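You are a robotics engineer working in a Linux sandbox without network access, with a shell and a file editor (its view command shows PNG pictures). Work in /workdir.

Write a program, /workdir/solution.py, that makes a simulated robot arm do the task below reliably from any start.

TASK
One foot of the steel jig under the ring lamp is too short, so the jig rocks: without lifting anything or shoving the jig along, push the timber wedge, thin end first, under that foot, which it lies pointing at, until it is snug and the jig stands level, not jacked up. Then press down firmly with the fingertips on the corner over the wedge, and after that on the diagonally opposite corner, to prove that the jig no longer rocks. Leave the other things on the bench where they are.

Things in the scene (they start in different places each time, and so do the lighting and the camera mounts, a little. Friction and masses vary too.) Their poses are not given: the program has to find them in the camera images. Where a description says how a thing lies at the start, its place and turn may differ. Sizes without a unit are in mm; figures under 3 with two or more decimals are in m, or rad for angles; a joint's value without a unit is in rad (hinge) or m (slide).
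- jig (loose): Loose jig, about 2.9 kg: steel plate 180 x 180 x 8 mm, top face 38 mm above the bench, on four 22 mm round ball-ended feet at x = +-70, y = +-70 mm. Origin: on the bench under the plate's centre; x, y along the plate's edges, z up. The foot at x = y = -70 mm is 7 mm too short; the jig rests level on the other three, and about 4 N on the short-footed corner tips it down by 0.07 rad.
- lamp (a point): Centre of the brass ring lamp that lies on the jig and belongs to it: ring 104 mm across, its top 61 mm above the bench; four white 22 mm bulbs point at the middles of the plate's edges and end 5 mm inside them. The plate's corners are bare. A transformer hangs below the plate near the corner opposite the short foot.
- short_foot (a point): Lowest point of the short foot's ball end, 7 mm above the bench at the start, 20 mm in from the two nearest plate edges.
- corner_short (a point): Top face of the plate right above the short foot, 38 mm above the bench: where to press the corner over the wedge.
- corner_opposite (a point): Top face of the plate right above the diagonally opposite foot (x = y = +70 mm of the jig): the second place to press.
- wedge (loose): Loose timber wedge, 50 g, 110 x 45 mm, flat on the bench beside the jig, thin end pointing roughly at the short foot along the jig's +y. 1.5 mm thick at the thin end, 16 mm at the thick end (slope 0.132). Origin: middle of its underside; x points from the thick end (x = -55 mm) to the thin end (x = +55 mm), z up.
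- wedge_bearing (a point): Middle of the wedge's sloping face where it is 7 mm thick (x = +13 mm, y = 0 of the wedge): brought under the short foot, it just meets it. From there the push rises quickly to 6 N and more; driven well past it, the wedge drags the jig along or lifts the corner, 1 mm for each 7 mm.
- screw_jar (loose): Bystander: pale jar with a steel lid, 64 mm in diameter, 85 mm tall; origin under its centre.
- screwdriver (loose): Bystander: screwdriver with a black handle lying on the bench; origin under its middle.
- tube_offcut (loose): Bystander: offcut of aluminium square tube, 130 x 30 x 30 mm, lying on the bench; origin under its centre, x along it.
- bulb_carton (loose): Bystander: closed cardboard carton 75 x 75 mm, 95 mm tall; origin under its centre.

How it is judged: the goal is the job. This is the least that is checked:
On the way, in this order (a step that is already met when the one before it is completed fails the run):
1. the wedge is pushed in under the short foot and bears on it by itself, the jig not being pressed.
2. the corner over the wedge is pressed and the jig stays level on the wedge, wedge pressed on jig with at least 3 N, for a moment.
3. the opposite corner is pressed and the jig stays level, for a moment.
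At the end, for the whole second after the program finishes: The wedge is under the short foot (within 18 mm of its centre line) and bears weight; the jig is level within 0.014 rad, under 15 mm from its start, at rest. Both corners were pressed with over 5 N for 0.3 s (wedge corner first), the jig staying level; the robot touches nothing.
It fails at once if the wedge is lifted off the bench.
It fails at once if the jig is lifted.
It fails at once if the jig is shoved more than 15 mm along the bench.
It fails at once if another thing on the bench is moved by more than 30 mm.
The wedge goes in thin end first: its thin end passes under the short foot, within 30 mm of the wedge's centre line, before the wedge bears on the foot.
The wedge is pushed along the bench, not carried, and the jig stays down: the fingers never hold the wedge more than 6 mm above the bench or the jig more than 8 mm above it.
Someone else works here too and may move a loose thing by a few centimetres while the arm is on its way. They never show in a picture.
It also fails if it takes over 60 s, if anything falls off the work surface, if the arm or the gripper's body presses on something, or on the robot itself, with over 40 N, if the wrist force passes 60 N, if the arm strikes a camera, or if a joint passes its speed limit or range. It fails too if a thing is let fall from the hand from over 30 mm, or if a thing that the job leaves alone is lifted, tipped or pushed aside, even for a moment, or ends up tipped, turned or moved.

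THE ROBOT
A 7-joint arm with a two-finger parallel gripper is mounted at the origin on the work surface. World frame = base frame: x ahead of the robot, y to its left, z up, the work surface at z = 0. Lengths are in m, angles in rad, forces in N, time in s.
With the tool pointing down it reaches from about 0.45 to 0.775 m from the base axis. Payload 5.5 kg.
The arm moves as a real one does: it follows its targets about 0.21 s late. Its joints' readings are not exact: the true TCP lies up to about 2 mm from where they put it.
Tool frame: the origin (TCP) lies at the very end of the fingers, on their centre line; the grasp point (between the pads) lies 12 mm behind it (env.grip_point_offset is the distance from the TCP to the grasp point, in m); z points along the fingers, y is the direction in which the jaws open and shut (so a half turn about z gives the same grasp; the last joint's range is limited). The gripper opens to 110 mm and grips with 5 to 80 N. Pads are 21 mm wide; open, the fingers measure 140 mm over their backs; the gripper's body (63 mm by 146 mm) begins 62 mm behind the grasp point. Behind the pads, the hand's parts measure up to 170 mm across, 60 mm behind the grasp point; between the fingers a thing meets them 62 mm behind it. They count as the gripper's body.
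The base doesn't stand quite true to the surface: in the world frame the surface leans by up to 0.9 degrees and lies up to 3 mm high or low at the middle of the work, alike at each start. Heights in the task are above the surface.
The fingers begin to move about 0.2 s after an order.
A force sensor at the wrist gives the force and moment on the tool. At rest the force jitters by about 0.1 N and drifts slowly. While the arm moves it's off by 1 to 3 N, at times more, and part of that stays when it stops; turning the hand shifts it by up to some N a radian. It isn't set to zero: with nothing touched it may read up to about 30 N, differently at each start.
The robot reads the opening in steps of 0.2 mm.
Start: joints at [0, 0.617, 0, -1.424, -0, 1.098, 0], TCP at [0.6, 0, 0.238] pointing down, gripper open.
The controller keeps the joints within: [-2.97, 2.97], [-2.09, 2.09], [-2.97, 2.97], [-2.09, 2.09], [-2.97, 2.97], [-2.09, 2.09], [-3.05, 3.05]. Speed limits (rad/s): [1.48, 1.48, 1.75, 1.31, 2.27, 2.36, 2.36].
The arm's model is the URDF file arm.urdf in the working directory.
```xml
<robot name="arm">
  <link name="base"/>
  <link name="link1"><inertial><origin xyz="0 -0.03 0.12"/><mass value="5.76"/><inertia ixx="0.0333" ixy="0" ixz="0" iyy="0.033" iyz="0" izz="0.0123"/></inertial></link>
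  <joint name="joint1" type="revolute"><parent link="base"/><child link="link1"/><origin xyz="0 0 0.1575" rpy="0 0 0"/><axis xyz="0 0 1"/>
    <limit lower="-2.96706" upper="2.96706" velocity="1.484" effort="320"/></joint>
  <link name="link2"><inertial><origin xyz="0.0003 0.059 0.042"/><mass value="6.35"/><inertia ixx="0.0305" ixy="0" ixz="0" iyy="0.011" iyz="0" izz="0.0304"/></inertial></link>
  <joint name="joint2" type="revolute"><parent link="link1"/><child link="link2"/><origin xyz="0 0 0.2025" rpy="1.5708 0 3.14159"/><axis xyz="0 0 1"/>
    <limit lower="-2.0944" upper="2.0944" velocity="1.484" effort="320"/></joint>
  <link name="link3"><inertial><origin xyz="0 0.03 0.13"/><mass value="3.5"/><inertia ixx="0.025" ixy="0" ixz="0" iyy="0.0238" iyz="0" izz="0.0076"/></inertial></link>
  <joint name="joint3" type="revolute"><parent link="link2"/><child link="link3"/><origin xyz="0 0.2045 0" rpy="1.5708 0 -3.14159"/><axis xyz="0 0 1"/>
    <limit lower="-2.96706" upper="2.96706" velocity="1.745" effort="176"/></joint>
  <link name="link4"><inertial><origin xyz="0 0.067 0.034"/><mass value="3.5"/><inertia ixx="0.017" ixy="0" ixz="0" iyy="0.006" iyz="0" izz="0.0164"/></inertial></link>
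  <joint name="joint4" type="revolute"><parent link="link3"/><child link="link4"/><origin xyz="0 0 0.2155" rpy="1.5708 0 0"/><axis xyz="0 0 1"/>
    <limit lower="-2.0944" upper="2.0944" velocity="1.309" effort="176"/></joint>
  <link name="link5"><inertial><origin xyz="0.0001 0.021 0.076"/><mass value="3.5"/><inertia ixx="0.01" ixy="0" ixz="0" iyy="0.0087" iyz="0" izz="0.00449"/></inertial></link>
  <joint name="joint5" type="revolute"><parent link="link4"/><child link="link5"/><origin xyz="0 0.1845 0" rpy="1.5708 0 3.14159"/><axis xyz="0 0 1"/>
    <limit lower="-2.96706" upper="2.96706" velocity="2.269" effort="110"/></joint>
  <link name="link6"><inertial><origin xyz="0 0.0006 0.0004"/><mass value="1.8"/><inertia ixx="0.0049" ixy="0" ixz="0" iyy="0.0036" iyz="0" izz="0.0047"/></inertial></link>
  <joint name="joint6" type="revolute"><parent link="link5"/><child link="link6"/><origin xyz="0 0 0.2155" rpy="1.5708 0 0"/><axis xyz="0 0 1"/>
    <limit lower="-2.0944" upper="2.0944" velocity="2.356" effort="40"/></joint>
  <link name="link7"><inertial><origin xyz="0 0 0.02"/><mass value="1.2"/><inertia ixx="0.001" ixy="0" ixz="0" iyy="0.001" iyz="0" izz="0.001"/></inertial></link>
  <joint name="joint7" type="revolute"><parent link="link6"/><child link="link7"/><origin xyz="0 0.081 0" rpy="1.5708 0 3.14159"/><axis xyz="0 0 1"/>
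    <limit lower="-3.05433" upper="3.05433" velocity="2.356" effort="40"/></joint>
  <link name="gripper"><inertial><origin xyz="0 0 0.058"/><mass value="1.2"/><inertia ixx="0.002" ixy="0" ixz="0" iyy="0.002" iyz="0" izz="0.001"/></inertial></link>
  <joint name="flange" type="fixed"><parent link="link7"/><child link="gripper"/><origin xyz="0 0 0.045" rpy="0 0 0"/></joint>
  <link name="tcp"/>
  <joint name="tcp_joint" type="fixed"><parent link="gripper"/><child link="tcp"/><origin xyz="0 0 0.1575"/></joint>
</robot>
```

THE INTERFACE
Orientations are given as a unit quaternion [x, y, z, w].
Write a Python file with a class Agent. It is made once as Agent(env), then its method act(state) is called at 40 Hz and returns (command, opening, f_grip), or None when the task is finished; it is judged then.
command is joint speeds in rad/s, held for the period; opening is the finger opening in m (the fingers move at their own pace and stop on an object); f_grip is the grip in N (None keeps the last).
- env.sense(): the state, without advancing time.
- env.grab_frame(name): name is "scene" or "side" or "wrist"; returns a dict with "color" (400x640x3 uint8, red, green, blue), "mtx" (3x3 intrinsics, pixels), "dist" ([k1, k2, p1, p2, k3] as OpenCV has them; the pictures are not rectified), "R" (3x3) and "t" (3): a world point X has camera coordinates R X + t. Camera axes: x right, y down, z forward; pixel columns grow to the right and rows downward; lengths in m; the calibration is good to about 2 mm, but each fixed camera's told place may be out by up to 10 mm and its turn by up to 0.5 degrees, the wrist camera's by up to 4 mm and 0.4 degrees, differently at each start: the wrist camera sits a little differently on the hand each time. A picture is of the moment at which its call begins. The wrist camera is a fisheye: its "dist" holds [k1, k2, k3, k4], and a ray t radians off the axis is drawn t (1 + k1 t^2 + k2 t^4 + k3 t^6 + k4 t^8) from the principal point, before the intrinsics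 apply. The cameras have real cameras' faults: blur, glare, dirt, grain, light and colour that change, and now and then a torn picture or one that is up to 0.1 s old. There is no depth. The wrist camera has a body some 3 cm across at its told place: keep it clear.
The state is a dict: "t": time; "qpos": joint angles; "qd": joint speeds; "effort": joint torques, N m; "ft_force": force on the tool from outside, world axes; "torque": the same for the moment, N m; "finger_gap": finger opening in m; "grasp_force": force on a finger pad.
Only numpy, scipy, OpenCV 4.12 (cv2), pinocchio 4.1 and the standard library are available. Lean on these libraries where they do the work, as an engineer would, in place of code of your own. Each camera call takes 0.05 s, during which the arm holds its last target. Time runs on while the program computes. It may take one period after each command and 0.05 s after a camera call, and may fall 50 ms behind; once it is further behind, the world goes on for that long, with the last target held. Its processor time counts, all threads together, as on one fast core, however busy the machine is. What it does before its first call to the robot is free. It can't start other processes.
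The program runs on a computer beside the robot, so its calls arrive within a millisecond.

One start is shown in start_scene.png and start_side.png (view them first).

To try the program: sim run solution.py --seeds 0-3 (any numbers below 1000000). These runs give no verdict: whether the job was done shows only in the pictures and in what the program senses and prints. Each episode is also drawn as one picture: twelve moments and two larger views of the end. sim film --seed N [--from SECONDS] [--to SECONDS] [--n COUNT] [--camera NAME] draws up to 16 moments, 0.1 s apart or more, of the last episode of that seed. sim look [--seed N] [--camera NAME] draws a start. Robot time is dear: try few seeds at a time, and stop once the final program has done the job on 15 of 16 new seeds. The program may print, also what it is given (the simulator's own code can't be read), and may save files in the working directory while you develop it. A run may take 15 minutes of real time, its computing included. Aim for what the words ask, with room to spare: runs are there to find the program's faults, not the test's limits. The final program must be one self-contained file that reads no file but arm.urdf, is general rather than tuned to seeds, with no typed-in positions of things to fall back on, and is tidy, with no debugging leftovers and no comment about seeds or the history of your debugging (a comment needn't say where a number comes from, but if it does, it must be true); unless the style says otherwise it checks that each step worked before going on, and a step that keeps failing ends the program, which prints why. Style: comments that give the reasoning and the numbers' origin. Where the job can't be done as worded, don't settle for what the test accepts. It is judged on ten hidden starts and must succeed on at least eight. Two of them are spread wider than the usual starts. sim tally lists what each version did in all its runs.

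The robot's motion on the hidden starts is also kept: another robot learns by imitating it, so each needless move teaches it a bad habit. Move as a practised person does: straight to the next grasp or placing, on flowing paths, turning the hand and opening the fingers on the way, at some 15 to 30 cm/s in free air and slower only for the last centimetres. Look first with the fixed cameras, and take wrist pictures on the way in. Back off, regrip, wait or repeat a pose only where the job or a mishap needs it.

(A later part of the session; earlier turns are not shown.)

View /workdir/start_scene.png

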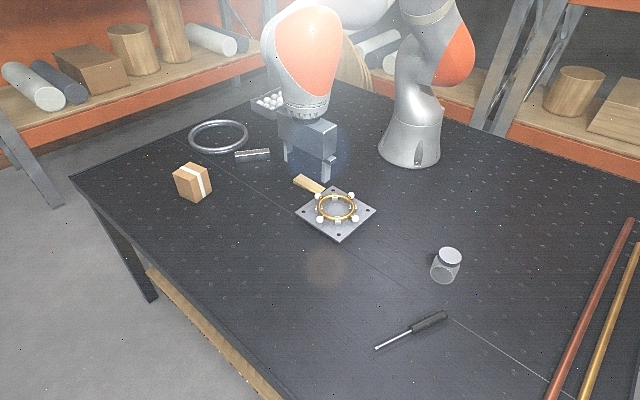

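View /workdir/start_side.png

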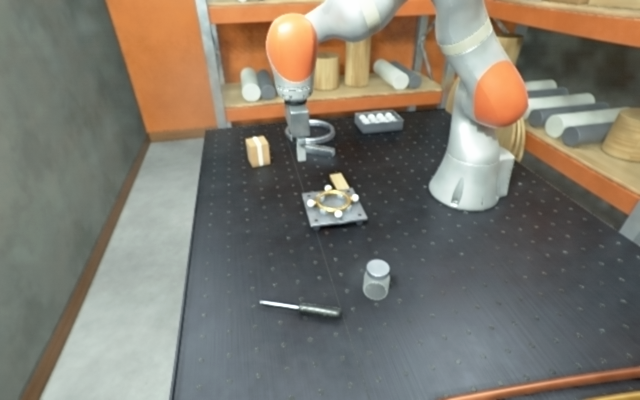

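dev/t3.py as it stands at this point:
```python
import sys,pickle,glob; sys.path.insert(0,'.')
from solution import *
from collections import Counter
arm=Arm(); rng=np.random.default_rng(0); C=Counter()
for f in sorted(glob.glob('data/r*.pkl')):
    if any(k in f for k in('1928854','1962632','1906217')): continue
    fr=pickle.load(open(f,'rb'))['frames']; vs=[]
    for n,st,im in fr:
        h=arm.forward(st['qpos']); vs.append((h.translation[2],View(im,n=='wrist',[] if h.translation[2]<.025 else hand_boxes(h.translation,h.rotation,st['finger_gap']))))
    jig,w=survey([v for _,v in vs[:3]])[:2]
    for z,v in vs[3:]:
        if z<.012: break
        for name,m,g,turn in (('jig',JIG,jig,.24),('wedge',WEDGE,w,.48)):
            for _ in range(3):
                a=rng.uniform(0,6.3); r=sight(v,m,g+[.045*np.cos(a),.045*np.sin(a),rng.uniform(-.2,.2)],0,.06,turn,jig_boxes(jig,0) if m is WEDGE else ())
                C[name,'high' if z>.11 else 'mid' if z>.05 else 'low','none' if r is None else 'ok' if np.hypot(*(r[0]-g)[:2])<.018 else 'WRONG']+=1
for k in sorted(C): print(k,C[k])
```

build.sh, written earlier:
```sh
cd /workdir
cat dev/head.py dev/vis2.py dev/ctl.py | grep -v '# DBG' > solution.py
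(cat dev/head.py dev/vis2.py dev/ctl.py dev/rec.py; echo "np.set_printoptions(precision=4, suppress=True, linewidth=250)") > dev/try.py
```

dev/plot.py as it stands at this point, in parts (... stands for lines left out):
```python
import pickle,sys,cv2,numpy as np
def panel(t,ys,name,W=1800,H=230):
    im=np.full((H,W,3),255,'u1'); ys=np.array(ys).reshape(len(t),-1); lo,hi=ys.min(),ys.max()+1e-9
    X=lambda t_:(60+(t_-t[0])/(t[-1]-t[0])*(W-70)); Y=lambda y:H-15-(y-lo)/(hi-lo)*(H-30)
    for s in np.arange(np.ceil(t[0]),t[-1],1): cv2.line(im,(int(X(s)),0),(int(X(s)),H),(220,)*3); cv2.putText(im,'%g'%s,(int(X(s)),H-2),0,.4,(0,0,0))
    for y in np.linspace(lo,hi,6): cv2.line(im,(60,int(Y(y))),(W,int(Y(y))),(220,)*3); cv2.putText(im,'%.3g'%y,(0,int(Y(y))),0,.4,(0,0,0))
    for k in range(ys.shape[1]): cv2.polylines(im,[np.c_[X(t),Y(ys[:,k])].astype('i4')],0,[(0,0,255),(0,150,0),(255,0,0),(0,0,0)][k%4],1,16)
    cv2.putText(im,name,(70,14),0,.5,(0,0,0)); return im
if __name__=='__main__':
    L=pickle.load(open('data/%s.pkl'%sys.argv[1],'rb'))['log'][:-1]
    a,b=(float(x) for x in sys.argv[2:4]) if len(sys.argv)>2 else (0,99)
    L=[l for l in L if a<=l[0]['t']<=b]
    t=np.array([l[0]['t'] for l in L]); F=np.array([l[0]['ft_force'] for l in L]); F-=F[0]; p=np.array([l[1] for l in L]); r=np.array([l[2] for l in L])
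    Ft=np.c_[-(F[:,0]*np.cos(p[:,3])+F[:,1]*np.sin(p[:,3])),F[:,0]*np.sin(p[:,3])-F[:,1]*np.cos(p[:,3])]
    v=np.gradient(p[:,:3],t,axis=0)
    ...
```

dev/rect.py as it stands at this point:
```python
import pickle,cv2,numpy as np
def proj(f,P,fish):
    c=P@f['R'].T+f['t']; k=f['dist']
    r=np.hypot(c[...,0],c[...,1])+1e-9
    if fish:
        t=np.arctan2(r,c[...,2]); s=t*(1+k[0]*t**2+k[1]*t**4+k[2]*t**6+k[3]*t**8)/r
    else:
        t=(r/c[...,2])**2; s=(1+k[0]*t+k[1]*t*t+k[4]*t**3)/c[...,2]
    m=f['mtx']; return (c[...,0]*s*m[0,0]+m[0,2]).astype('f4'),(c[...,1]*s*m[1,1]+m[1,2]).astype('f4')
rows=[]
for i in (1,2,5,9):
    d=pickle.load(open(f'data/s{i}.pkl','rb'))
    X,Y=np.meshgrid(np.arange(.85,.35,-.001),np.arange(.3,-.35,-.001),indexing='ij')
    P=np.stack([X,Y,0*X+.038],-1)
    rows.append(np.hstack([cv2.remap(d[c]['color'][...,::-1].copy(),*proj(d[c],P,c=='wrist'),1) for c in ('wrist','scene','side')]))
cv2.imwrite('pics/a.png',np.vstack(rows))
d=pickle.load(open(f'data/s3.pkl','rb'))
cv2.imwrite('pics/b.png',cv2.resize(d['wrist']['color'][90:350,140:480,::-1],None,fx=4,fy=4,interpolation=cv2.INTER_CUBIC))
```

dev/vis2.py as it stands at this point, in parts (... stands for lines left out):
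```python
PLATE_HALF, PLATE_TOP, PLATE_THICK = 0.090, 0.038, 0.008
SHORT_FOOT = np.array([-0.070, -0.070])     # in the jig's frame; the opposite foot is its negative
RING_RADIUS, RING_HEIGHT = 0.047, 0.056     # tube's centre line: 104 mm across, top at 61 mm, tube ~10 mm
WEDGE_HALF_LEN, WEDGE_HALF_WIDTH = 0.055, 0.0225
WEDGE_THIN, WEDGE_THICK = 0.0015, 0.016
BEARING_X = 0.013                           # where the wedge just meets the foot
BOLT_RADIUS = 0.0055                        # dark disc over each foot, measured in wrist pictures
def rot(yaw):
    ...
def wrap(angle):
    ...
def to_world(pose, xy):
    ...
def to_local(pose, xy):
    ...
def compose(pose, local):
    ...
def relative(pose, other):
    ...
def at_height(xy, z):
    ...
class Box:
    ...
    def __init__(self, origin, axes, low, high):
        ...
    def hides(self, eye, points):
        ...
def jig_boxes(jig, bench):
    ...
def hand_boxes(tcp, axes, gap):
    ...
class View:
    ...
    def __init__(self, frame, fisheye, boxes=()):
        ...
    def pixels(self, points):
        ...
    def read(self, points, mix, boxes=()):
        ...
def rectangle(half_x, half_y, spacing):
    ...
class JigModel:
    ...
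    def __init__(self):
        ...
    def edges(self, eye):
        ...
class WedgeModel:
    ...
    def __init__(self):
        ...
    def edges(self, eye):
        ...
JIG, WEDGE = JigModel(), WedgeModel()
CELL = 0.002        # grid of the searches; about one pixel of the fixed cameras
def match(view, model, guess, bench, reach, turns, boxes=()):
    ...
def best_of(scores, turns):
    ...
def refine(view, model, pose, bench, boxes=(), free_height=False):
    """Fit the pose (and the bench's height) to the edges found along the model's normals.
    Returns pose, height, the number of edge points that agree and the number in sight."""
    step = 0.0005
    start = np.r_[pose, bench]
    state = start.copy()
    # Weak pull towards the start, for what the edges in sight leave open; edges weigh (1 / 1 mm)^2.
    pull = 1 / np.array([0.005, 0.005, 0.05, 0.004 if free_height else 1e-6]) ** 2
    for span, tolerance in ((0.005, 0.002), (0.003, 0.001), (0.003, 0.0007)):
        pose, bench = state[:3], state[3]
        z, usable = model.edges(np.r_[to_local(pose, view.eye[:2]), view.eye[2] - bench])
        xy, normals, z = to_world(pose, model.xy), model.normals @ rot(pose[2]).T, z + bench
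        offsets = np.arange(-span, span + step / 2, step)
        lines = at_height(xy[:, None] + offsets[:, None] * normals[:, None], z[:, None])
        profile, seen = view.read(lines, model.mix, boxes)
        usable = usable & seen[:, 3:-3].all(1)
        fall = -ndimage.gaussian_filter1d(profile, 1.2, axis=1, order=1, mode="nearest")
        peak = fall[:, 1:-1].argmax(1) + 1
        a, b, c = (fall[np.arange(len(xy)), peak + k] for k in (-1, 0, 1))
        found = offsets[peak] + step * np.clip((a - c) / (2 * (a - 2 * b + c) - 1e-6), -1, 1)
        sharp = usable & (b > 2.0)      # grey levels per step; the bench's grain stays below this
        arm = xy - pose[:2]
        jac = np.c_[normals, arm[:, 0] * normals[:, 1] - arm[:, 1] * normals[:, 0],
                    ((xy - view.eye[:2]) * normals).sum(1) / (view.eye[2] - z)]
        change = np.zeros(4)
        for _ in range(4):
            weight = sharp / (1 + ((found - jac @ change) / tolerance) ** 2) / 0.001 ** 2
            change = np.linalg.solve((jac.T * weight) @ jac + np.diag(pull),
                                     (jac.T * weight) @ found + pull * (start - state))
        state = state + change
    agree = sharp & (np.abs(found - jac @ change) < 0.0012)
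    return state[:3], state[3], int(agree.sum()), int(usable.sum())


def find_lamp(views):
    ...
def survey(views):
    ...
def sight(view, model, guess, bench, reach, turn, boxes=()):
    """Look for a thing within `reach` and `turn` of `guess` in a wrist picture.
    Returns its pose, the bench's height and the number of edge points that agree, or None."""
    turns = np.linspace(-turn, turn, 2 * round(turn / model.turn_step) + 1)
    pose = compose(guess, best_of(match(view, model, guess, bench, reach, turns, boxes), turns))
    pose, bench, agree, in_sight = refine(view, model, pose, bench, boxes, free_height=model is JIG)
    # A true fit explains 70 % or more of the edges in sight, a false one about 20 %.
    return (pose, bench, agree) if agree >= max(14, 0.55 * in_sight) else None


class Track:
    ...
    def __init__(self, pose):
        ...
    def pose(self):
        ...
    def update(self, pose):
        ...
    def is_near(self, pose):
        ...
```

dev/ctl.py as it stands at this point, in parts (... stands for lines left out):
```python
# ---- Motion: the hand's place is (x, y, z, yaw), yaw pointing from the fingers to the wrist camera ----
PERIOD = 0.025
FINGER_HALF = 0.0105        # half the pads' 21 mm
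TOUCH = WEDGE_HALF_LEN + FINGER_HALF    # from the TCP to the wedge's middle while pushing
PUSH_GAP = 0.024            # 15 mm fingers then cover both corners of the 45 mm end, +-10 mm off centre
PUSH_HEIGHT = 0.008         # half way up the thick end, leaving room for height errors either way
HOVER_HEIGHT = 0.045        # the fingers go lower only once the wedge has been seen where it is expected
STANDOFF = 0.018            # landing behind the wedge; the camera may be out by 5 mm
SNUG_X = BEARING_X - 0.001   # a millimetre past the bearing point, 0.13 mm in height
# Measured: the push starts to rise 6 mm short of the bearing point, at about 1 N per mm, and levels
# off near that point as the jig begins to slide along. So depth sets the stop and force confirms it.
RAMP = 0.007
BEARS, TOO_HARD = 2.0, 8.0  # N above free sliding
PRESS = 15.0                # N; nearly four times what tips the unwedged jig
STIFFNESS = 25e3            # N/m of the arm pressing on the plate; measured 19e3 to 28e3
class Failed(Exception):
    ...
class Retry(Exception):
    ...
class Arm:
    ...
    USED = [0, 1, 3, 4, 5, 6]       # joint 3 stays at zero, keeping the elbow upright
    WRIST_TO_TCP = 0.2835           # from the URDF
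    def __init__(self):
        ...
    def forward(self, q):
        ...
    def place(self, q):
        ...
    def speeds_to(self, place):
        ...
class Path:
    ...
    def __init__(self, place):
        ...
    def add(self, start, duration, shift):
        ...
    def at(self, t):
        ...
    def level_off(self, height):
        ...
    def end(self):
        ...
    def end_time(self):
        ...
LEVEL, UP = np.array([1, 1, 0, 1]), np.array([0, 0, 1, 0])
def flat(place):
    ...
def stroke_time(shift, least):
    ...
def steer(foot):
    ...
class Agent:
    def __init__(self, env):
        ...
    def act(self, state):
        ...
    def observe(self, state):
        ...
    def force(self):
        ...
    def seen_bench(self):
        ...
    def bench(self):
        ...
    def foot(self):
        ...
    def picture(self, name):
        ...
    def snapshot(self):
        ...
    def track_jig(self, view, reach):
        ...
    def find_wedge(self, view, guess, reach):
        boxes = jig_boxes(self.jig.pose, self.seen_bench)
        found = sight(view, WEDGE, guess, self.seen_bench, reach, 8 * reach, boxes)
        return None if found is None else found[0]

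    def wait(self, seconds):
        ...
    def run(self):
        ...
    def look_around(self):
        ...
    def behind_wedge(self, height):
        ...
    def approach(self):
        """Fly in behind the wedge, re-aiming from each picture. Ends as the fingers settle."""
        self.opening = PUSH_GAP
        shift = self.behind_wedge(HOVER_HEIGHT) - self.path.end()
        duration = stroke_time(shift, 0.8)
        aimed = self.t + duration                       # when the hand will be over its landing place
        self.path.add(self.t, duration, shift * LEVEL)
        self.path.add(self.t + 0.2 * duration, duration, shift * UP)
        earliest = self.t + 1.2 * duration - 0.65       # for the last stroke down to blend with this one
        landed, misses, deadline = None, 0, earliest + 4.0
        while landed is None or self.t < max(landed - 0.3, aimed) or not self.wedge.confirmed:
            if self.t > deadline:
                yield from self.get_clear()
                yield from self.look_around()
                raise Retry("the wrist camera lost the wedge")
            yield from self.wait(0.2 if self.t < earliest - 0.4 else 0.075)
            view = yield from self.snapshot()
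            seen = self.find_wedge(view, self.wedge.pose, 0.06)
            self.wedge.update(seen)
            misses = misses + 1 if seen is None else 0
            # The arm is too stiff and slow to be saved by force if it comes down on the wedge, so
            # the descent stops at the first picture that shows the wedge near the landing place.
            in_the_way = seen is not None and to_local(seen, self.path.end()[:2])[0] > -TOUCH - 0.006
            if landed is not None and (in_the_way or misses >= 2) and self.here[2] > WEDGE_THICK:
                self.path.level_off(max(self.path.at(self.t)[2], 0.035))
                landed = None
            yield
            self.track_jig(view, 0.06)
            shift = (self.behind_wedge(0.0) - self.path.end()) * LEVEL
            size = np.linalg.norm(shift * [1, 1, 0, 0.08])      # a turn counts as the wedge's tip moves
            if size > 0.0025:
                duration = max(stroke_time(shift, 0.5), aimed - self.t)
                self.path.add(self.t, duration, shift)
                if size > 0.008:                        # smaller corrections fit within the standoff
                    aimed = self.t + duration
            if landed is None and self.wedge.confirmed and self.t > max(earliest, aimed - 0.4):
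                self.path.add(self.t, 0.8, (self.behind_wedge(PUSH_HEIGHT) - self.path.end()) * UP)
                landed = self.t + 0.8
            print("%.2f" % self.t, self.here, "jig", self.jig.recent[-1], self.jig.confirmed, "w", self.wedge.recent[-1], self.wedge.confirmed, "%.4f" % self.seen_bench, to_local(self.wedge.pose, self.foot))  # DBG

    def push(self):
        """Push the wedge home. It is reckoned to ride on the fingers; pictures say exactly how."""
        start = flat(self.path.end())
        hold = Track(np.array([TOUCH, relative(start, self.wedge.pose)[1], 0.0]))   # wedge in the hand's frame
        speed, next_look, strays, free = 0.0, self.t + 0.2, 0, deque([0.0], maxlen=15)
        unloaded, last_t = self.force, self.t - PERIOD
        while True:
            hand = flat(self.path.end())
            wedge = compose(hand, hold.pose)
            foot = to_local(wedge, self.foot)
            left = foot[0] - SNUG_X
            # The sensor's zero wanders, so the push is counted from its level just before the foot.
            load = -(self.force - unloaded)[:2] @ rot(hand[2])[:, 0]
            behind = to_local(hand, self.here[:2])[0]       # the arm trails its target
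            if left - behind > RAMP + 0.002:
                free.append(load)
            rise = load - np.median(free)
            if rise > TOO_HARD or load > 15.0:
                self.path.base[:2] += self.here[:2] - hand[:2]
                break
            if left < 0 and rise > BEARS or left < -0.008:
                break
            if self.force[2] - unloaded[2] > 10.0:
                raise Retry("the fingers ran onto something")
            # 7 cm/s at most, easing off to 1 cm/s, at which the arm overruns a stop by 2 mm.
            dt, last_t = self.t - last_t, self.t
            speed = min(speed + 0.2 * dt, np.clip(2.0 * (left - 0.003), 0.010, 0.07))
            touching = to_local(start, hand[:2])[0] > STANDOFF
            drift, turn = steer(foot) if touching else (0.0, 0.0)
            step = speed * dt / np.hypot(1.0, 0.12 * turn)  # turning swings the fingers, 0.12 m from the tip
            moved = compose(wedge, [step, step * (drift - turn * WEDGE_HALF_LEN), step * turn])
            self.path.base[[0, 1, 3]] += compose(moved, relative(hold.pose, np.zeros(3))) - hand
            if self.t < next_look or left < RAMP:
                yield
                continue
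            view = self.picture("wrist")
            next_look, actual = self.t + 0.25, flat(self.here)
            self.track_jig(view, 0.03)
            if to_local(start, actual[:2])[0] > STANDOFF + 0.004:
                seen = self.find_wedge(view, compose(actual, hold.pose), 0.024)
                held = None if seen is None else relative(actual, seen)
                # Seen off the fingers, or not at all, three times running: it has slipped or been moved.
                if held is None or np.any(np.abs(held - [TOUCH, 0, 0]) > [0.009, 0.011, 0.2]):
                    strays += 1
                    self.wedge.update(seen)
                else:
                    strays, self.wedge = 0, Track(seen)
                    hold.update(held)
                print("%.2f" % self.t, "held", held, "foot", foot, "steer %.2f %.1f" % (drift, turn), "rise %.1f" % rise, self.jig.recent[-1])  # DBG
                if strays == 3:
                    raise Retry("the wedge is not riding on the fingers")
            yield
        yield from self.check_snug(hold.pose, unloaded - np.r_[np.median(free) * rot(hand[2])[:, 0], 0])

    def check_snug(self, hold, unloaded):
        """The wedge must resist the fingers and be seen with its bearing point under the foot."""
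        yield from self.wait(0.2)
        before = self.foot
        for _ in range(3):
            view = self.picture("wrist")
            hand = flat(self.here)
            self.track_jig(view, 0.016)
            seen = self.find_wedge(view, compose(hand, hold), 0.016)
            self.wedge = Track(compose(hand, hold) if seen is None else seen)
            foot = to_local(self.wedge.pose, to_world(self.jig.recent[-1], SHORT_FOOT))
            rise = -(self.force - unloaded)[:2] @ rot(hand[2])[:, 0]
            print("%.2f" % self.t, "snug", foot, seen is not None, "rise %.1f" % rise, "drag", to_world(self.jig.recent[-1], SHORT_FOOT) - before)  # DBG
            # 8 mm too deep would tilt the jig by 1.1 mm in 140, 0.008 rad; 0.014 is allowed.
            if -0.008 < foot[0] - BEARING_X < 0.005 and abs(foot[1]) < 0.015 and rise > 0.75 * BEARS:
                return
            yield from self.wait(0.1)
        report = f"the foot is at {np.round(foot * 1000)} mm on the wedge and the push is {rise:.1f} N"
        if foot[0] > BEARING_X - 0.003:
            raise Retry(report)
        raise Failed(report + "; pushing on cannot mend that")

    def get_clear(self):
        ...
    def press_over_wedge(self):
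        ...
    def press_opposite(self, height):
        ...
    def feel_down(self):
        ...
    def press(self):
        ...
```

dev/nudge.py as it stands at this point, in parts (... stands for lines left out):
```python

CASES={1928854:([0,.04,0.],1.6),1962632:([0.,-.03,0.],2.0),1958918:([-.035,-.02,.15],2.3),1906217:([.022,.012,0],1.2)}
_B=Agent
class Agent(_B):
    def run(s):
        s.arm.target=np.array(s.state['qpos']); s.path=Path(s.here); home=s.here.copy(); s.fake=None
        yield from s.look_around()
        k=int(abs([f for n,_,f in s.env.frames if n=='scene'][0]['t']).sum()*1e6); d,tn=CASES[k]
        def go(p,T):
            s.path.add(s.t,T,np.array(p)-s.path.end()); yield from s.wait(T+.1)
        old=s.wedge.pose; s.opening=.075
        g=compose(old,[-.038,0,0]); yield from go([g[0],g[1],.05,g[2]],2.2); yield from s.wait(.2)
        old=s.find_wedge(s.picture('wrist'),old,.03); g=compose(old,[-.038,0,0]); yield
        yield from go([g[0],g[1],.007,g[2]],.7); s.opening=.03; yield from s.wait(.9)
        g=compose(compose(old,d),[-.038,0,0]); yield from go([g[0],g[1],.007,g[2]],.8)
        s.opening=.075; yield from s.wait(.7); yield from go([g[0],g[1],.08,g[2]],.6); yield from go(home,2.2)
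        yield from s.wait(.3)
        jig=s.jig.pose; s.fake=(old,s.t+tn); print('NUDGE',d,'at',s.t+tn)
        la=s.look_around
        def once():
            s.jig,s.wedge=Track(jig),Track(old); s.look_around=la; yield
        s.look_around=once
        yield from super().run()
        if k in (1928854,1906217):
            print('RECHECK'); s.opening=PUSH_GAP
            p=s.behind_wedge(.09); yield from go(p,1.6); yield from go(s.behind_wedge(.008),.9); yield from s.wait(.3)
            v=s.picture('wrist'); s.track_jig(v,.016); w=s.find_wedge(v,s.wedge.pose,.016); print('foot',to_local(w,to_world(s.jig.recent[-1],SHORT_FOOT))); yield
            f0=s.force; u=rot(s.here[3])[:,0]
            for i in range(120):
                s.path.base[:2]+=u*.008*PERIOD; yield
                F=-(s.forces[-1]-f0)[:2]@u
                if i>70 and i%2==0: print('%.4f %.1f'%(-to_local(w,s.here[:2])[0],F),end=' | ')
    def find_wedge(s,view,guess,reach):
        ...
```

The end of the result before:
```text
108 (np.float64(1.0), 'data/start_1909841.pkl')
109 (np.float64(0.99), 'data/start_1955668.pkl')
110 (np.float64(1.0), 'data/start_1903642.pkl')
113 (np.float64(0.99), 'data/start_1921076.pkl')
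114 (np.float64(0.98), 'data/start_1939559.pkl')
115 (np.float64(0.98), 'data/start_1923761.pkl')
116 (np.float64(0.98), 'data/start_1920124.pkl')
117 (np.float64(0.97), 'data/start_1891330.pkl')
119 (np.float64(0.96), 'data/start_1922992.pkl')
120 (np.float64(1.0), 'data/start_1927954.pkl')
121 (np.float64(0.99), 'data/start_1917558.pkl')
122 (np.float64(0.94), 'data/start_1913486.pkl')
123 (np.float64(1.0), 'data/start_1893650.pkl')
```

```bash
cd /workdir; sim run dev/try.py --seeds 120,121,114 | cut -c1-170; cat > dev/fr.py <<'E'
import pickle,sys,cv2,numpy as np
fr=[f for f in pickle.load(open('data/%s.pkl'%sys.argv[1],'rb'))['frames'] if f[0]=='wrist']
ims=[]
for i in np.linspace(0,len(fr)-1,12).astype(int):
    im=fr[i][2]['color'][...,::-1].copy(); cv2.putText(im,'%.2f'%fr[i][1]['t'],(5,25),0,.8,(0,0,255),2); ims.append(im)
cv2.imwrite('pics/b.png',np.vstack([np.hstack(ims[r*3:r*3+3]) for r in range(4)]))
E
python dev/fr.py r1927954
```

View /workdir/pics/b.png

```text
seed 120: ran (14.95 s, 0.1 s of it while the program computed)
  peaks (forces smoothed over 0.04 s; joint_speed as a share of its limit): {'wrist_N': 27.55, 'joint_speed': 0.62}
  printed:
    0.57 [ 0.5998 -0.0005  0.2375  0.0025] jig [ 0.5044 -0.0833 -0.0175] False w [ 0.4335 -0.2511  1.4835] False 0.0000 [0.0986 0.0089]
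    0.88 [ 0.5954 -0.0089  0.2375  0.0403] jig [ 0.5044 -0.0833 -0.0175] False w [ 0.4335 -0.2511  1.4835] False 0.0000 [0.0986 0.0089]
    1.18 [ 0.5819 -0.0353  0.237   0.1573] jig [ 0.5044 -0.0833 -0.0175] False w [ 0.4335 -0.2511  1.4835] False 0.0000 [0.0986 0.0089]
    1.48 [ 0.5583 -0.0815  0.2313  0.3608] jig [ 0.5044 -0.0833 -0.0175] False w [ 0.4335 -0.2511  1.4835] False 0.0000 [0.0986 0.0089]
    1.77 [ 0.5274 -0.1418  0.215   0.6268] jig [ 0.5044 -0.0833 -0.0175] False w [ 0.4335 -0.2511  1.4835] False 0.0000 [0.0986 0.0089]
    2.08 [ 0.4939 -0.2065  0.1874  0.9134] jig [ 0.5044 -0.0833 -0.0175] False w [ 0.4335 -0.2511  1.4835] False 0.0000 [0.0986 0.0089]
    2.38 [ 0.4634 -0.2648  0.1519  1.1729] jig [ 0.4996 -0.0812  0.0092] True w [ 0.4335 -0.2511  1.4835] False -0.0003 [0.0986 0.0089]
    2.67 [ 0.4411 -0.3068  0.1145  1.3598] jig [ 0.4986 -0.0814  0.0071] True w [ 0.4335 -0.2511  1.4835] False -0.0006 [0.0986 0.012 ]
    2.85 [ 0.4331 -0.3218  0.0946  1.4264] jig [ 0.4986 -0.0809  0.0059] True w [ 0.4335 -0.2511  1.4835] False -0.0006 [0.0987 0.013 ]
    3.02 [ 0.4286 -0.3301  0.0774  1.4637] jig [ 0.4997 -0.08   -0.0011] True w [ 0.4315 -0.2406  1.5445] False -0.0006 [0.0991 0.0131]
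    3.20 [ 0.4268 -0.3333  0.0637  1.4786] jig [ 0.5001 -0.0798 -0.0017] True w [ 0.4316 -0.2405  1.5361] True -0.0006 [0.0906 0.0051]
    3.38 [ 0.4264 -0.3339  0.054   1.4834] jig [ 0.4997 -0.08   -0.0011] True w [ 0.4314 -0.2405  1.5383] True -0.0006 [0.0905 0.0048]
    3.55 [ 0.4269 -0.3316  0.0482  1.4974] jig [ 0.4997 -0.08   -0.0011] True w [ 0.4316 -0.2405  1.5353] True -0.0006 [0.0904 0.0051]
    3.73 [ 0.4281 -0.327   0.0423  1.5212] jig [ 0.4997 -0.08   -0.0011] True w [ 0.4313 -0.2399  1.5402] True -0.0006 [0.0904 0.0048]
    3.90 [ 0.4286 -0.3248  0.0316  1.5327] jig [ 0.4997 -0.08   -0.0011] True w [ 0.4313 -0.2405  1.5355] True -0.0006 [0.0905 0.0049]
    4.60 held [ 0.0691  0.0002 -0.0035] foot [0.0706 0.0034] steer 0.08 0.0 rise 0.0 [ 0.4997 -0.08   -0.0011]
    4.85 held [ 0.0662  0.0001 -0.0059] foot [0.0531 0.0021] steer 0.08 -0.0 rise 0.3 [ 0.5005 -0.0784 -0.0053]
    5.10 held [ 0.0664  0.0002 -0.0033] foot [0.0373 0.0011] steer 0.07 -0.0 rise 0.1 [ 0.5006 -0.079  -0.0062]
    5.35 held [ 0.0666  0.0003 -0.0018] foot [0.029  0.0003] steer 0.02 -0.0 rise 0.2 [ 0.5006 -0.0791 -0.0061]
    5.60 held [0.0667 0.0005 0.0058] foot [0.0233 0.0001] steer 0.01 -0.0 rise 0.1 [ 0.5005 -0.0792 -0.0057]
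    5.85 held [0.0667 0.0005 0.0069] foot [0.0197 0.    ] steer 0.00 0.0 rise -0.1 [ 0.5007 -0.0792 -0.0054]
    6.83 snug [ 0.0128 -0.0008] True rise 4.6 drag [-0.0001  0.0002]
    9.55 press [ 0.4301 -0.1485  0.0399  1.5361] h 0.0020 est -0.0000 sink 0.0001 load 14.6
    12.85 press [ 0.571  -0.0095  0.0389  1.5361] h 0.0010 est -0.0000 sink 0.0001 load 14.9
    Done: the wedge is snug and neither corner gives.
    saved r1927954
seed 121: ran (13.97 s, 0.1 s of it while the program computed)
  peaks (forces smoothed over 0.04 s; joint_speed as a share of its limit): {'wrist_N': 28.32, 'joint_speed': 0.82}
  printed:
    0.57 [ 0.5997 -0.0007  0.2375  0.0056] jig [ 0.4868 -0.012   0.2289] False w [ 0.4544 -0.1798  1.7948] False 0.0000 [0.089 0.   ]
    0.88 [ 0.594  -0.0119  0.2375  0.0856] jig [ 0.4867 -0.0112  0.2242] True w [ 0.4547 -0.1779  1.7629] True 0.0000 [0.0851 0.0012]
    1.18 [ 0.5778 -0.0445  0.2348  0.3154] jig [ 0.4884 -0.0101  0.2197] True w [ 0.4547 -0.1779  1.7629] False 0.0009 [0.0853 0.0013]
    1.48 [ 0.5526 -0.0962  0.2197  0.6751] jig [ 0.4888 -0.0092  0.2125] True w [ 0.4546 -0.1742  1.7558] True 0.0019 [0.0863 0.0027]
    1.77 [ 0.5242 -0.1547  0.1893  1.0787] jig [ 0.4862 -0.009   0.2338] True w [ 0.4543 -0.1719  1.7592] True 0.0020 [0.0836 0.0036]
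    2.08 [ 0.4961 -0.2116  0.1439  1.4587] jig [ 0.4824 -0.0092  0.2514] True w [ 0.4534 -0.1731  1.768 ] True 0.0019 [0.0819 0.0047]
    2.25 [ 0.4835 -0.2349  0.1162  1.6126] jig [ 0.4806 -0.009   0.2506] True w [ 0.4525 -0.1728  1.7741] True 0.0020 [0.0813 0.0056]
    2.42 [ 0.4756 -0.2483  0.0917  1.7029] jig [ 0.4815 -0.0066  0.2372] True w [ 0.4521 -0.1724  1.7766] True 0.0020 [0.0814 0.0051]
    2.60 [ 0.4718 -0.2542  0.0716  1.7437] jig [ 0.4818 -0.0057  0.2355] True w [ 0.4518 -0.1721  1.7755] True 0.0020 [0.0841 0.0052]
    2.77 [ 0.4706 -0.2559  0.0542  1.7562] jig [ 0.4826 -0.005   0.2316] True w [ 0.4518 -0.1718  1.771 ] True 0.0020 [0.0847 0.0047]
    2.95 [ 0.4701 -0.2557  0.0363  1.7631] jig [ 0.4825 -0.005   0.233 ] True w [ 0.4517 -0.1718  1.7699] True 0.0020 [0.0852 0.0044]
    3.67 held [0.0699 0.0008 0.0019] foot [0.0641 0.0026] steer 0.07 0.0 rise 0.3 [ 0.4825 -0.0031  0.228 ]
    3.92 held [0.0683 0.0008 0.0018] foot [0.0466 0.0015] steer 0.07 -0.0 rise -0.2 [ 0.4828 -0.0035  0.2268]
    4.17 held [0.0683 0.0008 0.0022] foot [0.0332 0.0003] steer 0.02 -0.0 rise 0.1 [ 0.483  -0.0036  0.2278]
    4.42 held [0.0684 0.0008 0.0019] foot [ 0.0258 -0.    ] steer -0.00 0.0 rise 0.4 [ 0.483  -0.0038  0.2296]
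    4.67 held [ 0.0684  0.0006 -0.0033] foot [ 0.0213 -0.0001] steer -0.01 0.0 rise 0.1 [ 0.4831 -0.0038  0.2293]
    5.78 snug [0.0129 0.0006] True rise 4.4 drag [-0.0003  0.0004]
    8.62 press [ 0.4305 -0.0875  0.0399  1.7755] h 0.0021 est 0.0010 sink 0.0001 load 14.3
    11.88 press [0.5353 0.0804 0.0391 1.7755] h 0.0012 est 0.0010 sink 0.0001 load 14.8
    Done: the wedge is snug and neither corner gives.
    saved r1917558
seed 114: ran (14.6 s, 0.1 s of it while the program computed)
  peaks (forces smoothed over 0.04 s; joint_speed as a share of its limit): {'wrist_N': 25.19, 'joint_speed': 0.78}
  printed:
    0.57 [ 0.6    -0.0002  0.2375  0.004 ] jig [0.4627 0.0826 0.8373] False w [ 0.5362 -0.0738  2.4135] False 0.0000 [ 0.087 -0.002]
    0.88 [ 0.5998 -0.0034  0.2375  0.0651] jig [0.4634 0.0822 0.8358] True w [ 0.536  -0.0737  2.414 ] True -0.0006 [0.0892 0.0023]
    1.18 [ 0.5991 -0.0135  0.237   0.2538] jig [0.4635 0.0834 0.8274] True w [ 0.5357 -0.0739  2.4104] True -0.0011 [0.0888 0.0021]
    1.48 [ 0.5982 -0.0311  0.2315  0.5822] jig [0.4632 0.0841 0.8231] True w [ 0.5353 -0.0742  2.4057] True -0.0015 [0.0898 0.002 ]
    1.77 [ 0.5976 -0.0538  0.2157  1.0072] jig [0.4633 0.0821 0.8331] True w [ 0.5351 -0.0748  2.4069] True -0.0011 [0.0897 0.0019]
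    2.08 [ 0.5976 -0.0786  0.1889  1.4684] jig [0.4623 0.0796 0.8474] True w [ 0.5349 -0.0751  2.4062] True -0.0010 [0.0887 0.002 ]
    2.38 [ 0.5979 -0.1016  0.1531  1.8975] jig [0.4606 0.0771 0.8715] True w [ 0.5345 -0.0756  2.4144] True -0.0008 [0.0868 0.0031]
    2.67 [ 0.5982 -0.1183  0.1155  2.2072] jig [0.4602 0.0788 0.85  ] True w [ 0.5344 -0.0757  2.4197] True -0.0008 [0.0874 0.0033]
    2.85 [ 0.5983 -0.1242  0.0954  2.3178] jig [0.4603 0.079  0.8491] True w [ 0.5345 -0.0756  2.4182] True -0.0008 [0.0877 0.0032]
    3.02 [ 0.5984 -0.1276  0.0781  2.3802] jig [0.4609 0.0805 0.8446] True w [ 0.5345 -0.0754  2.4155] True -0.0008 [0.0879 0.0031]
    3.20 [ 0.5984 -0.1289  0.0643  2.4055] jig [0.4613 0.081  0.8414] True w [ 0.5345 -0.0753  2.4129] True -0.0008 [0.0886 0.0023]
    3.38 [ 0.5984 -0.1292  0.0543  2.4122] jig [0.4615 0.0815 0.8403] True w [ 0.5345 -0.0752  2.4116] True -0.0008 [0.0888 0.0022]
    3.55 [ 0.5985 -0.1293  0.0451  2.4136] jig [0.4616 0.0815 0.8397] True w [ 0.5345 -0.0752  2.4105] True -0.0008 [0.0889 0.0019]
    3.73 [ 0.5985 -0.1293  0.0324  2.4139] jig [0.4615 0.0815 0.8403] True w [ 0.5344 -0.0752  2.4114] True -0.0008 [0.0889 0.0019]
    4.45 held [0.0658 0.0023 0.0022] foot [0.0673 0.0011] steer 0.03 0.0 rise -0.0 [0.4607 0.0826 0.8383]
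    4.70 held [0.0514 0.0025 0.0058] foot [0.0498 0.0007] steer 0.03 -0.0 rise 0.3 [0.461  0.0829 0.8348]
    4.95 held [0.0648 0.0024 0.0022] foot [0.0365 0.0002] steer 0.01 -0.0 rise 0.2 [0.4612 0.0828 0.8361]
    5.20 held [0.0647 0.0024 0.0017] foot [ 0.0279 -0.0001] steer -0.01 0.0 rise 0.0 [0.4613 0.0828 0.8364]
    5.45 held [ 0.0647  0.0023 -0.0019] foot [ 0.023  -0.0002] steer -0.01 0.0 rise 0.0 [0.4613 0.0828 0.8374]
    5.70 held [0.0648 0.0024 0.001 ] foot [ 0.0198 -0.0002] steer 0.00 0.0 rise 0.2 [0.4613 0.0828 0.837 ]
    6.67 snug [ 0.013  -0.0005] True rise 3.6 drag [-0.0004  0.0001]
    9.32 press [ 0.466  -0.016   0.0397  2.414 ] h 0.0019 est -0.0008 sink 0.0001 load 14.8
    12.50 press [0.4562 0.1817 0.0396 2.414 ] h 0.0018 est -0.0008 sink 0.0002 load 14.4
    Done: the wedge is snug and neither corner gives.
    saved r1939559
seed 114 drawn, picture: /workdir/pics/film_54_114.png
seed 120 drawn, picture: /workdir/pics/film_54_120.png
seed 121 drawn, picture: /workdir/pics/film_54_121.png
3 run
```

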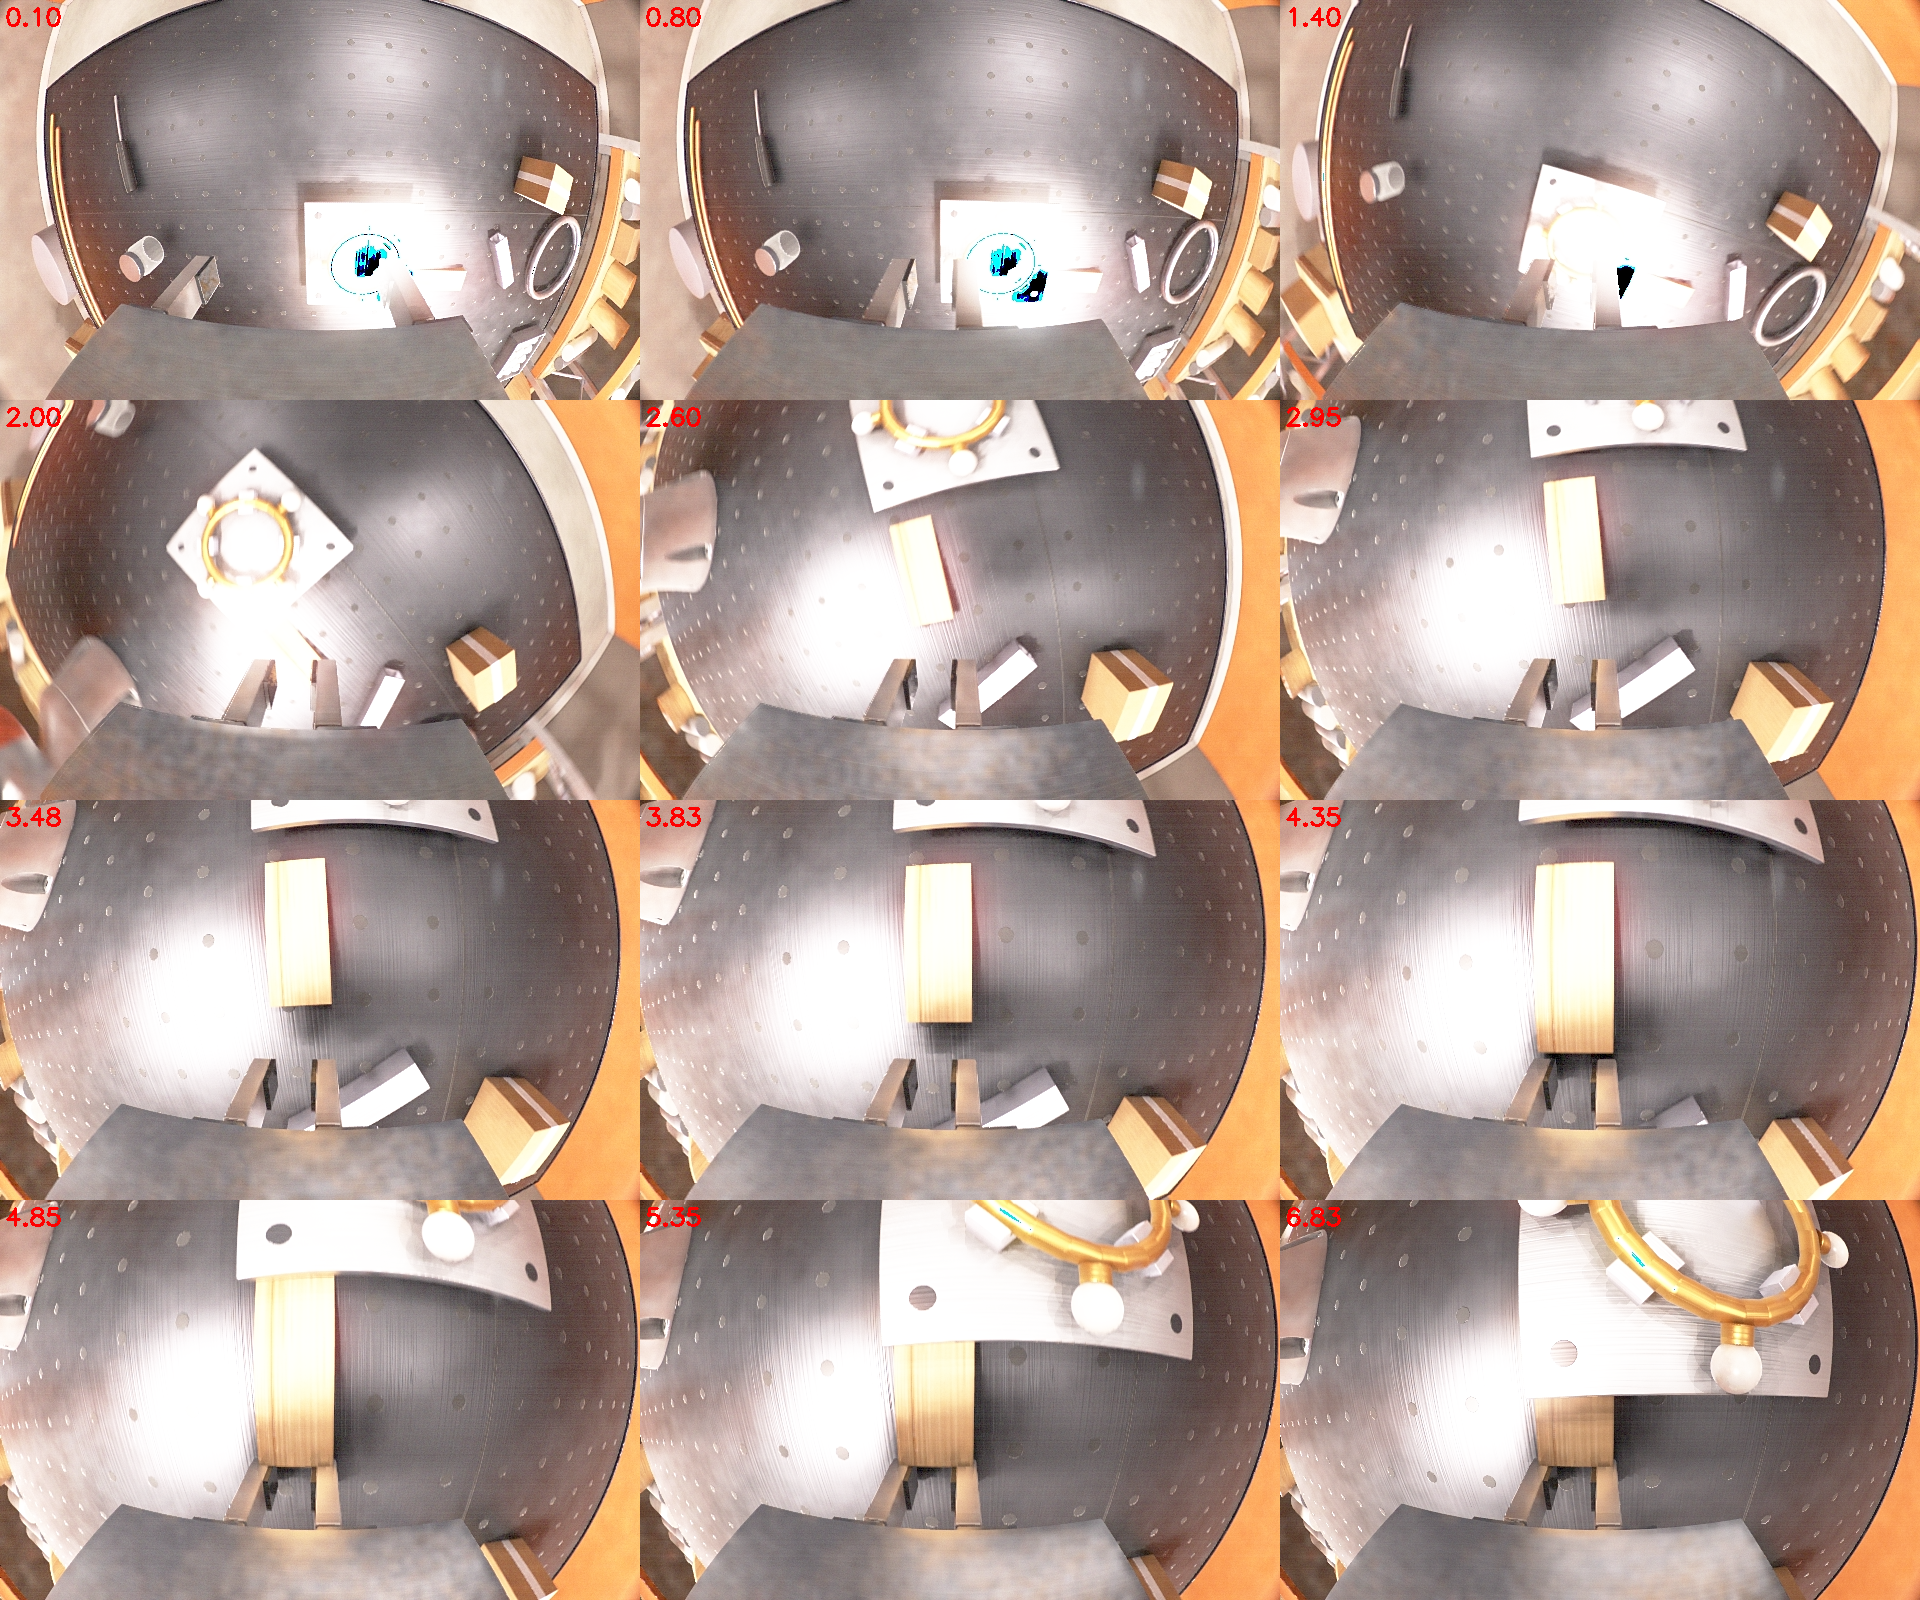

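```bash
cd /workdir; python - <<'E'
s=open('dev/vis2.py').read()
s=s.replace('''    return state[:3], state[3], int(agree.sum()), int(usable.sum())
''','''    washed_out = ~sharp & (profile.min(1) > 225)        # glare says nothing for or against
    return state[:3], state[3], normals[agree], int((usable & ~washed_out).sum())
''').replace("Returns pose, height, the number of edge points that agree and the number in sight.","Returns pose, height, the normals of the edge points that agree and the number in sight.")
s=s.replace('''    pose, bench, agree, in_sight = refine(view, model, pose, bench, boxes, free_height=model is JIG)
    # A true fit explains 70 % or more of the edges in sight, a false one about 20 %.
    return (pose, bench, agree) if agree >= max(14, 0.55 * in_sight) else None
''','''    pose, bench, normals, in_sight = refine(view, model, pose, bench, boxes, free_height=model is JIG)
    # A true fit explains most of the edges in sight, and is pinned by a few points in every
    # direction: the wedge's long sides alone would let it slide.
    if len(normals) < max(14, 0.55 * in_sight) or np.linalg.eigvalsh(normals.T @ normals)[0] < 3.5:
        return None
    return pose, bench, len(normals)
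''')
open('dev/vis2.py','w').write(s)
s=open('dev/ctl.py').read()
s=s.replace("STANDOFF = 0.018            # landing behind the wedge; the camera may be out by 5 mm","STANDOFF = 0.013            # landing behind the wedge: the camera may be out by 5 mm, but clutter is near")
s=s.replace("> -TOUCH - 0.006","> -TOUCH - 0.005").replace("if size > 0.008: ","if size > 0.006: ")
a=s.index("                seen = self.find_wedge(view, compose(actual, hold.pose), 0.024)"); b=s.index("            yield\n        yield from self.check_snug")
s=s[:a]+'''                # A short search only, or a shadow across the wedge may pass for one of its ends.
                reckoned = compose(actual, hold.pose)
                seen = self.find_wedge(view, reckoned, 0.008)
                hold.update(None if seen is None else relative(actual, seen))
                self.wedge = Track(compose(actual, hold.pose))
                print("%.2f" % self.t, "held", seen is not None and hold.recent[-1], "foot", foot, "steer %.2f %.1f" % (drift, turn), "rise %.1f" % rise, self.jig.recent[-1])  # DBG
                if abs(hold.pose[1]) > 0.010 or abs(hold.pose[2]) > 0.15:
                    raise Retry("the wedge is slipping off the fingers")
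'''+s[b:]
s=s.replace('''                reckoned = compose(actual, hold.pose)
                seen = self.find_wedge(view, reckoned, 0.008)
''','''                seen = self.find_wedge(view, compose(actual, hold.pose), 0.008)
''')
s=s.replace("speed, next_look, strays, free = 0.0, self.t + 0.2, 0, deque","speed, next_look, free = 0.0, self.t + 0.2, deque")
s=s.replace("seen = self.find_wedge(view, compose(hand, hold), 0.016)","seen = self.find_wedge(view, compose(hand, hold), 0.008)")
s=s.replace("reach, 8 * reach, boxes)","reach, 0.1 + 6 * reach, boxes)")
s=s.replace("        if foot[0] > BEARING_X - 0.003:\n","        if foot[0] > BEARING_X - 0.003 and abs(foot[1]) < 0.017:\n").replace("abs(foot[1]) < 0.015 and rise","abs(foot[1]) < 0.017 and rise")
open('dev/ctl.py','w').write(s)
s=open('dev/nudge.py').read()
s=s.replace("CASES={1928854:([0,.04,0.],1.6),1962632:([0.,-.03,0.],2.0),1958918:([-.035,-.02,.15],2.3),","CASES={1928854:([-.03,.01,-.15],2.15),1962632:([0.,-.03,0.],2.0),1958918:([-.035,-.02,.15],2.3),").replace("if k in (1928854,1906217)","if 0")
open('dev/nudge.py','w').write(s)
E
sh dev/build.sh; OMP_NUM_THREADS=1 python dev/t3.py;  cat dev/try.py dev/nudge.py > dev/try_n.py; sim run dev/try_n.py --seeds 0,3 | cut -c1-170
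```

```text
('jig', 'high', 'none') 1
('jig', 'high', 'ok') 227
('jig', 'low', 'none') 9
('jig', 'low', 'ok') 63
('jig', 'mid', 'ok') 105
('wedge', 'high', 'WRONG') 2
('wedge', 'high', 'none') 20
('wedge', 'high', 'ok') 206
('wedge', 'low', 'ok') 72
('wedge', 'mid', 'ok') 105
seed 0: stopped at 11.79 s: the force at the wrist passed 60 N (11.79 s, 0.08 s of it while the program computed)
  peaks (forces smoothed over 0.04 s; joint_speed as a share of its limit): {'wrist_N': 63.32, 'joint_speed': 0.82}
  printed:
    NUDGE [-0.03, 0.01, -0.15] at 11.5833
    9.76 [ 0.5996 -0.0009  0.2375  0.0101] jig [ 0.6213  0.0826 -0.1507] True w [ 0.5358 -0.0602  1.4775] True 0.0006 [0.0863 0.0071]
    10.06 [ 0.5932 -0.0134  0.2369  0.1441] jig [ 0.6208  0.0824 -0.1479] True w [ 0.5358 -0.0602  1.4775] True 0.0010 [0.0843 0.0025]
    10.36 [ 0.5769 -0.0456  0.2237  0.4852] jig [ 0.6202  0.0813 -0.1449] True w [ 0.5358 -0.0602  1.4775] True 0.0010 [0.0838 0.0023]
    10.66 [ 0.5568 -0.0857  0.1854  0.9115] jig [ 0.6187  0.0805 -0.1405] True w [ 0.5358 -0.0602  1.4775] True 0.0009 [0.0825 0.0026]
    10.83 [ 0.5452 -0.1085  0.1516  1.1541] jig [ 0.6176  0.0799 -0.1316] True w [ 0.5358 -0.0602  1.4775] True 0.0010 [0.0812 0.0038]
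    11.01 [ 0.5359 -0.1259  0.1144  1.3396] jig [ 0.6184  0.0802 -0.1364] True w [ 0.5358 -0.0602  1.4775] True 0.0010 [0.0806 0.0038]
    11.18 [ 0.531  -0.1348  0.0834  1.4353] jig [ 0.6194  0.0806 -0.1409] True w [ 0.5358 -0.0602  1.4775] True 0.0010 [0.0806 0.0038]
    11.36 [ 0.5292 -0.1376  0.0582  1.4676] jig [ 0.6209  0.0813 -0.144 ] True w [ 0.5358 -0.0602  1.4775] True 0.0010 [0.0814 0.0031]
    11.53 [ 0.5288 -0.1382  0.0367  1.4751] jig [ 0.6194  0.0806 -0.1409] True w [ 0.5358 -0.0602  1.4775] True 0.0010 [0.0814 0.0031]
seed 3: ran (24.43 s, 0.11 s of it while the program computed)
  peaks (forces smoothed over 0.04 s; joint_speed as a share of its limit): {'wrist_N': 24.46, 'joint_speed': 0.67}
  printed:
    NUDGE [-0.035, -0.02, 0.15] at 11.758299999999998
    9.78 [ 0.5997 -0.0008  0.2375  0.0053] jig [ 0.6212 -0.0013 -0.1428] True w [ 0.5178 -0.1527  1.3453] True 0.0001 [ 0.0965 -0.0019]
    10.08 [ 0.5942 -0.0134  0.2374  0.0798] jig [ 0.621  -0.0014 -0.1438] True w [ 0.5178 -0.1527  1.3453] True 0.0002 [ 0.0952 -0.0029]
    10.38 [ 0.5791 -0.0491  0.2327  0.2878] jig [ 0.6205 -0.0017 -0.142 ] True w [ 0.5178 -0.1527  1.3453] True 0.0003 [ 0.095  -0.0028]
    10.68 [ 0.5561 -0.1031  0.2113  0.6028] jig [ 0.6192 -0.0024 -0.1367] True w [ 0.5178 -0.1527  1.3453] True 0.0003 [ 0.0946 -0.0024]
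    10.98 [ 0.5312 -0.1608  0.1709  0.9406] jig [ 0.6169 -0.0028 -0.1259] True w [ 0.5178 -0.1527  1.3453] True 0.0004 [ 0.0933 -0.0017]
    11.16 [ 0.5187 -0.1893  0.1422  1.1079] jig [ 0.6167 -0.0019 -0.1293] True w [ 0.5178 -0.1527  1.3453] True 0.0003 [ 0.0923 -0.0001]
    11.33 [ 0.5093 -0.2104  0.1133  1.2315] jig [ 0.616  -0.0019 -0.1283] True w [ 0.5178 -0.1527  1.3453] True 0.0003 [0.0927 0.0002]
    11.51 [ 0.5036 -0.2226  0.0875  1.3043] jig [ 0.6177 -0.0011 -0.1394] True w [ 0.5178 -0.1527  1.3453] True 0.0003 [0.0928 0.0003]
    11.68 [ 0.5012 -0.2276  0.0672  1.3345] jig [ 0.6181 -0.0008 -0.1394] True w [ 0.5178 -0.1527  1.3453] True 0.0003 [0.0943 0.0003]
    11.86 [ 0.5006 -0.2289  0.0507  1.3425] jig [ 0.6188 -0.0004 -0.141 ] True w [ 0.5296 -0.1897  1.4904] False 0.0003 [ 0.0948 -0.    ]
    12.03 [ 0.5003 -0.2291  0.0412  1.3443] jig [ 0.6181 -0.0008 -0.1394] True w [ 0.5296 -0.1896  1.4904] True 0.0003 [0.1296 0.001 ]
    12.21 [ 0.5007 -0.2298  0.0394  1.3473] jig [ 0.6181 -0.0008 -0.1394] True w [ 0.5295 -0.1896  1.4904] True 0.0003 [0.1296 0.001 ]
    12.38 [ 0.5066 -0.2393  0.0389  1.3843] jig [ 0.6181 -0.0008 -0.1394] True w [ 0.5294 -0.1897  1.4859] True 0.0003 [0.1296 0.0009]
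    12.56 [ 0.5171 -0.2569  0.0361  1.4486] jig [ 0.6181 -0.0008 -0.1394] True w [ 0.5293 -0.1905  1.4847] True 0.0003 [0.1297 0.0014]
    12.73 [ 0.522  -0.2654  0.0278  1.48  ] jig [ 0.6181 -0.0008 -0.1394] False w [ 0.5291 -0.1904  1.4867] True 0.0003 [0.1304 0.0014]
    13.43 held [ 0.0682  0.0006 -0.0007] foot [0.1046 0.0006] steer 0.01 0.0 rise 0.1 [ 0.6181 -0.0008 -0.1394]
    13.68 held [ 0.0682  0.0006 -0.0009] foot [0.0871 0.0005] steer 0.01 0.0 rise -0.0 [ 0.6181 -0.0008 -0.1394]
    13.93 held [0.0675 0.0007 0.0001] foot [0.0669 0.0001] steer 0.00 0.0 rise 0.1 [ 0.6181 -0.0008 -0.1394]
    14.18 held [0.0651 0.0007 0.001 ] foot [0.0494 0.    ] steer 0.00 -0.0 rise -0.1 [ 0.6191  0.0007 -0.1443]
    14.43 held [ 0.0651  0.0007 -0.0005] foot [ 0.0358 -0.    ] steer -0.00 0.0 rise 0.0 [ 0.6192  0.0003 -0.1451]
    14.68 held [0.0654 0.0007 0.0016] foot [ 0.0298 -0.0004] steer -0.02 0.0 rise 0.2 [ 0.6193  0.0001 -0.1441]
    14.93 held [0.0656 0.0007 0.002 ] foot [ 0.0238 -0.0003] steer -0.02 0.0 rise 0.1 [ 0.6192 -0.0001 -0.1434]
    15.18 held [0.0658 0.0007 0.003 ] foot [ 0.0199 -0.0003] steer 0.00 0.0 rise -0.3 [ 0.6192 -0.0002 -0.142 ]
    16.13 snug [0.0127 0.0003] True rise 5.0 drag [-0.0004  0.0004]
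    19.03 press [ 0.5396 -0.0589  0.0393  1.4898] h 0.0014 est 0.0007 sink 0.0001 load 14.7
    22.33 press [0.6985 0.0593 0.0383 1.4898] h 0.0004 est 0.0007 sink 0.0001 load 12.3
    Done: the wedge is snug and neither corner gives.
    saved r1958918
seed 0 drawn, picture: /workdir/pics/film_56_0.png
seed 3 drawn, picture: /workdir/pics/film_56_3.png
2 run
```

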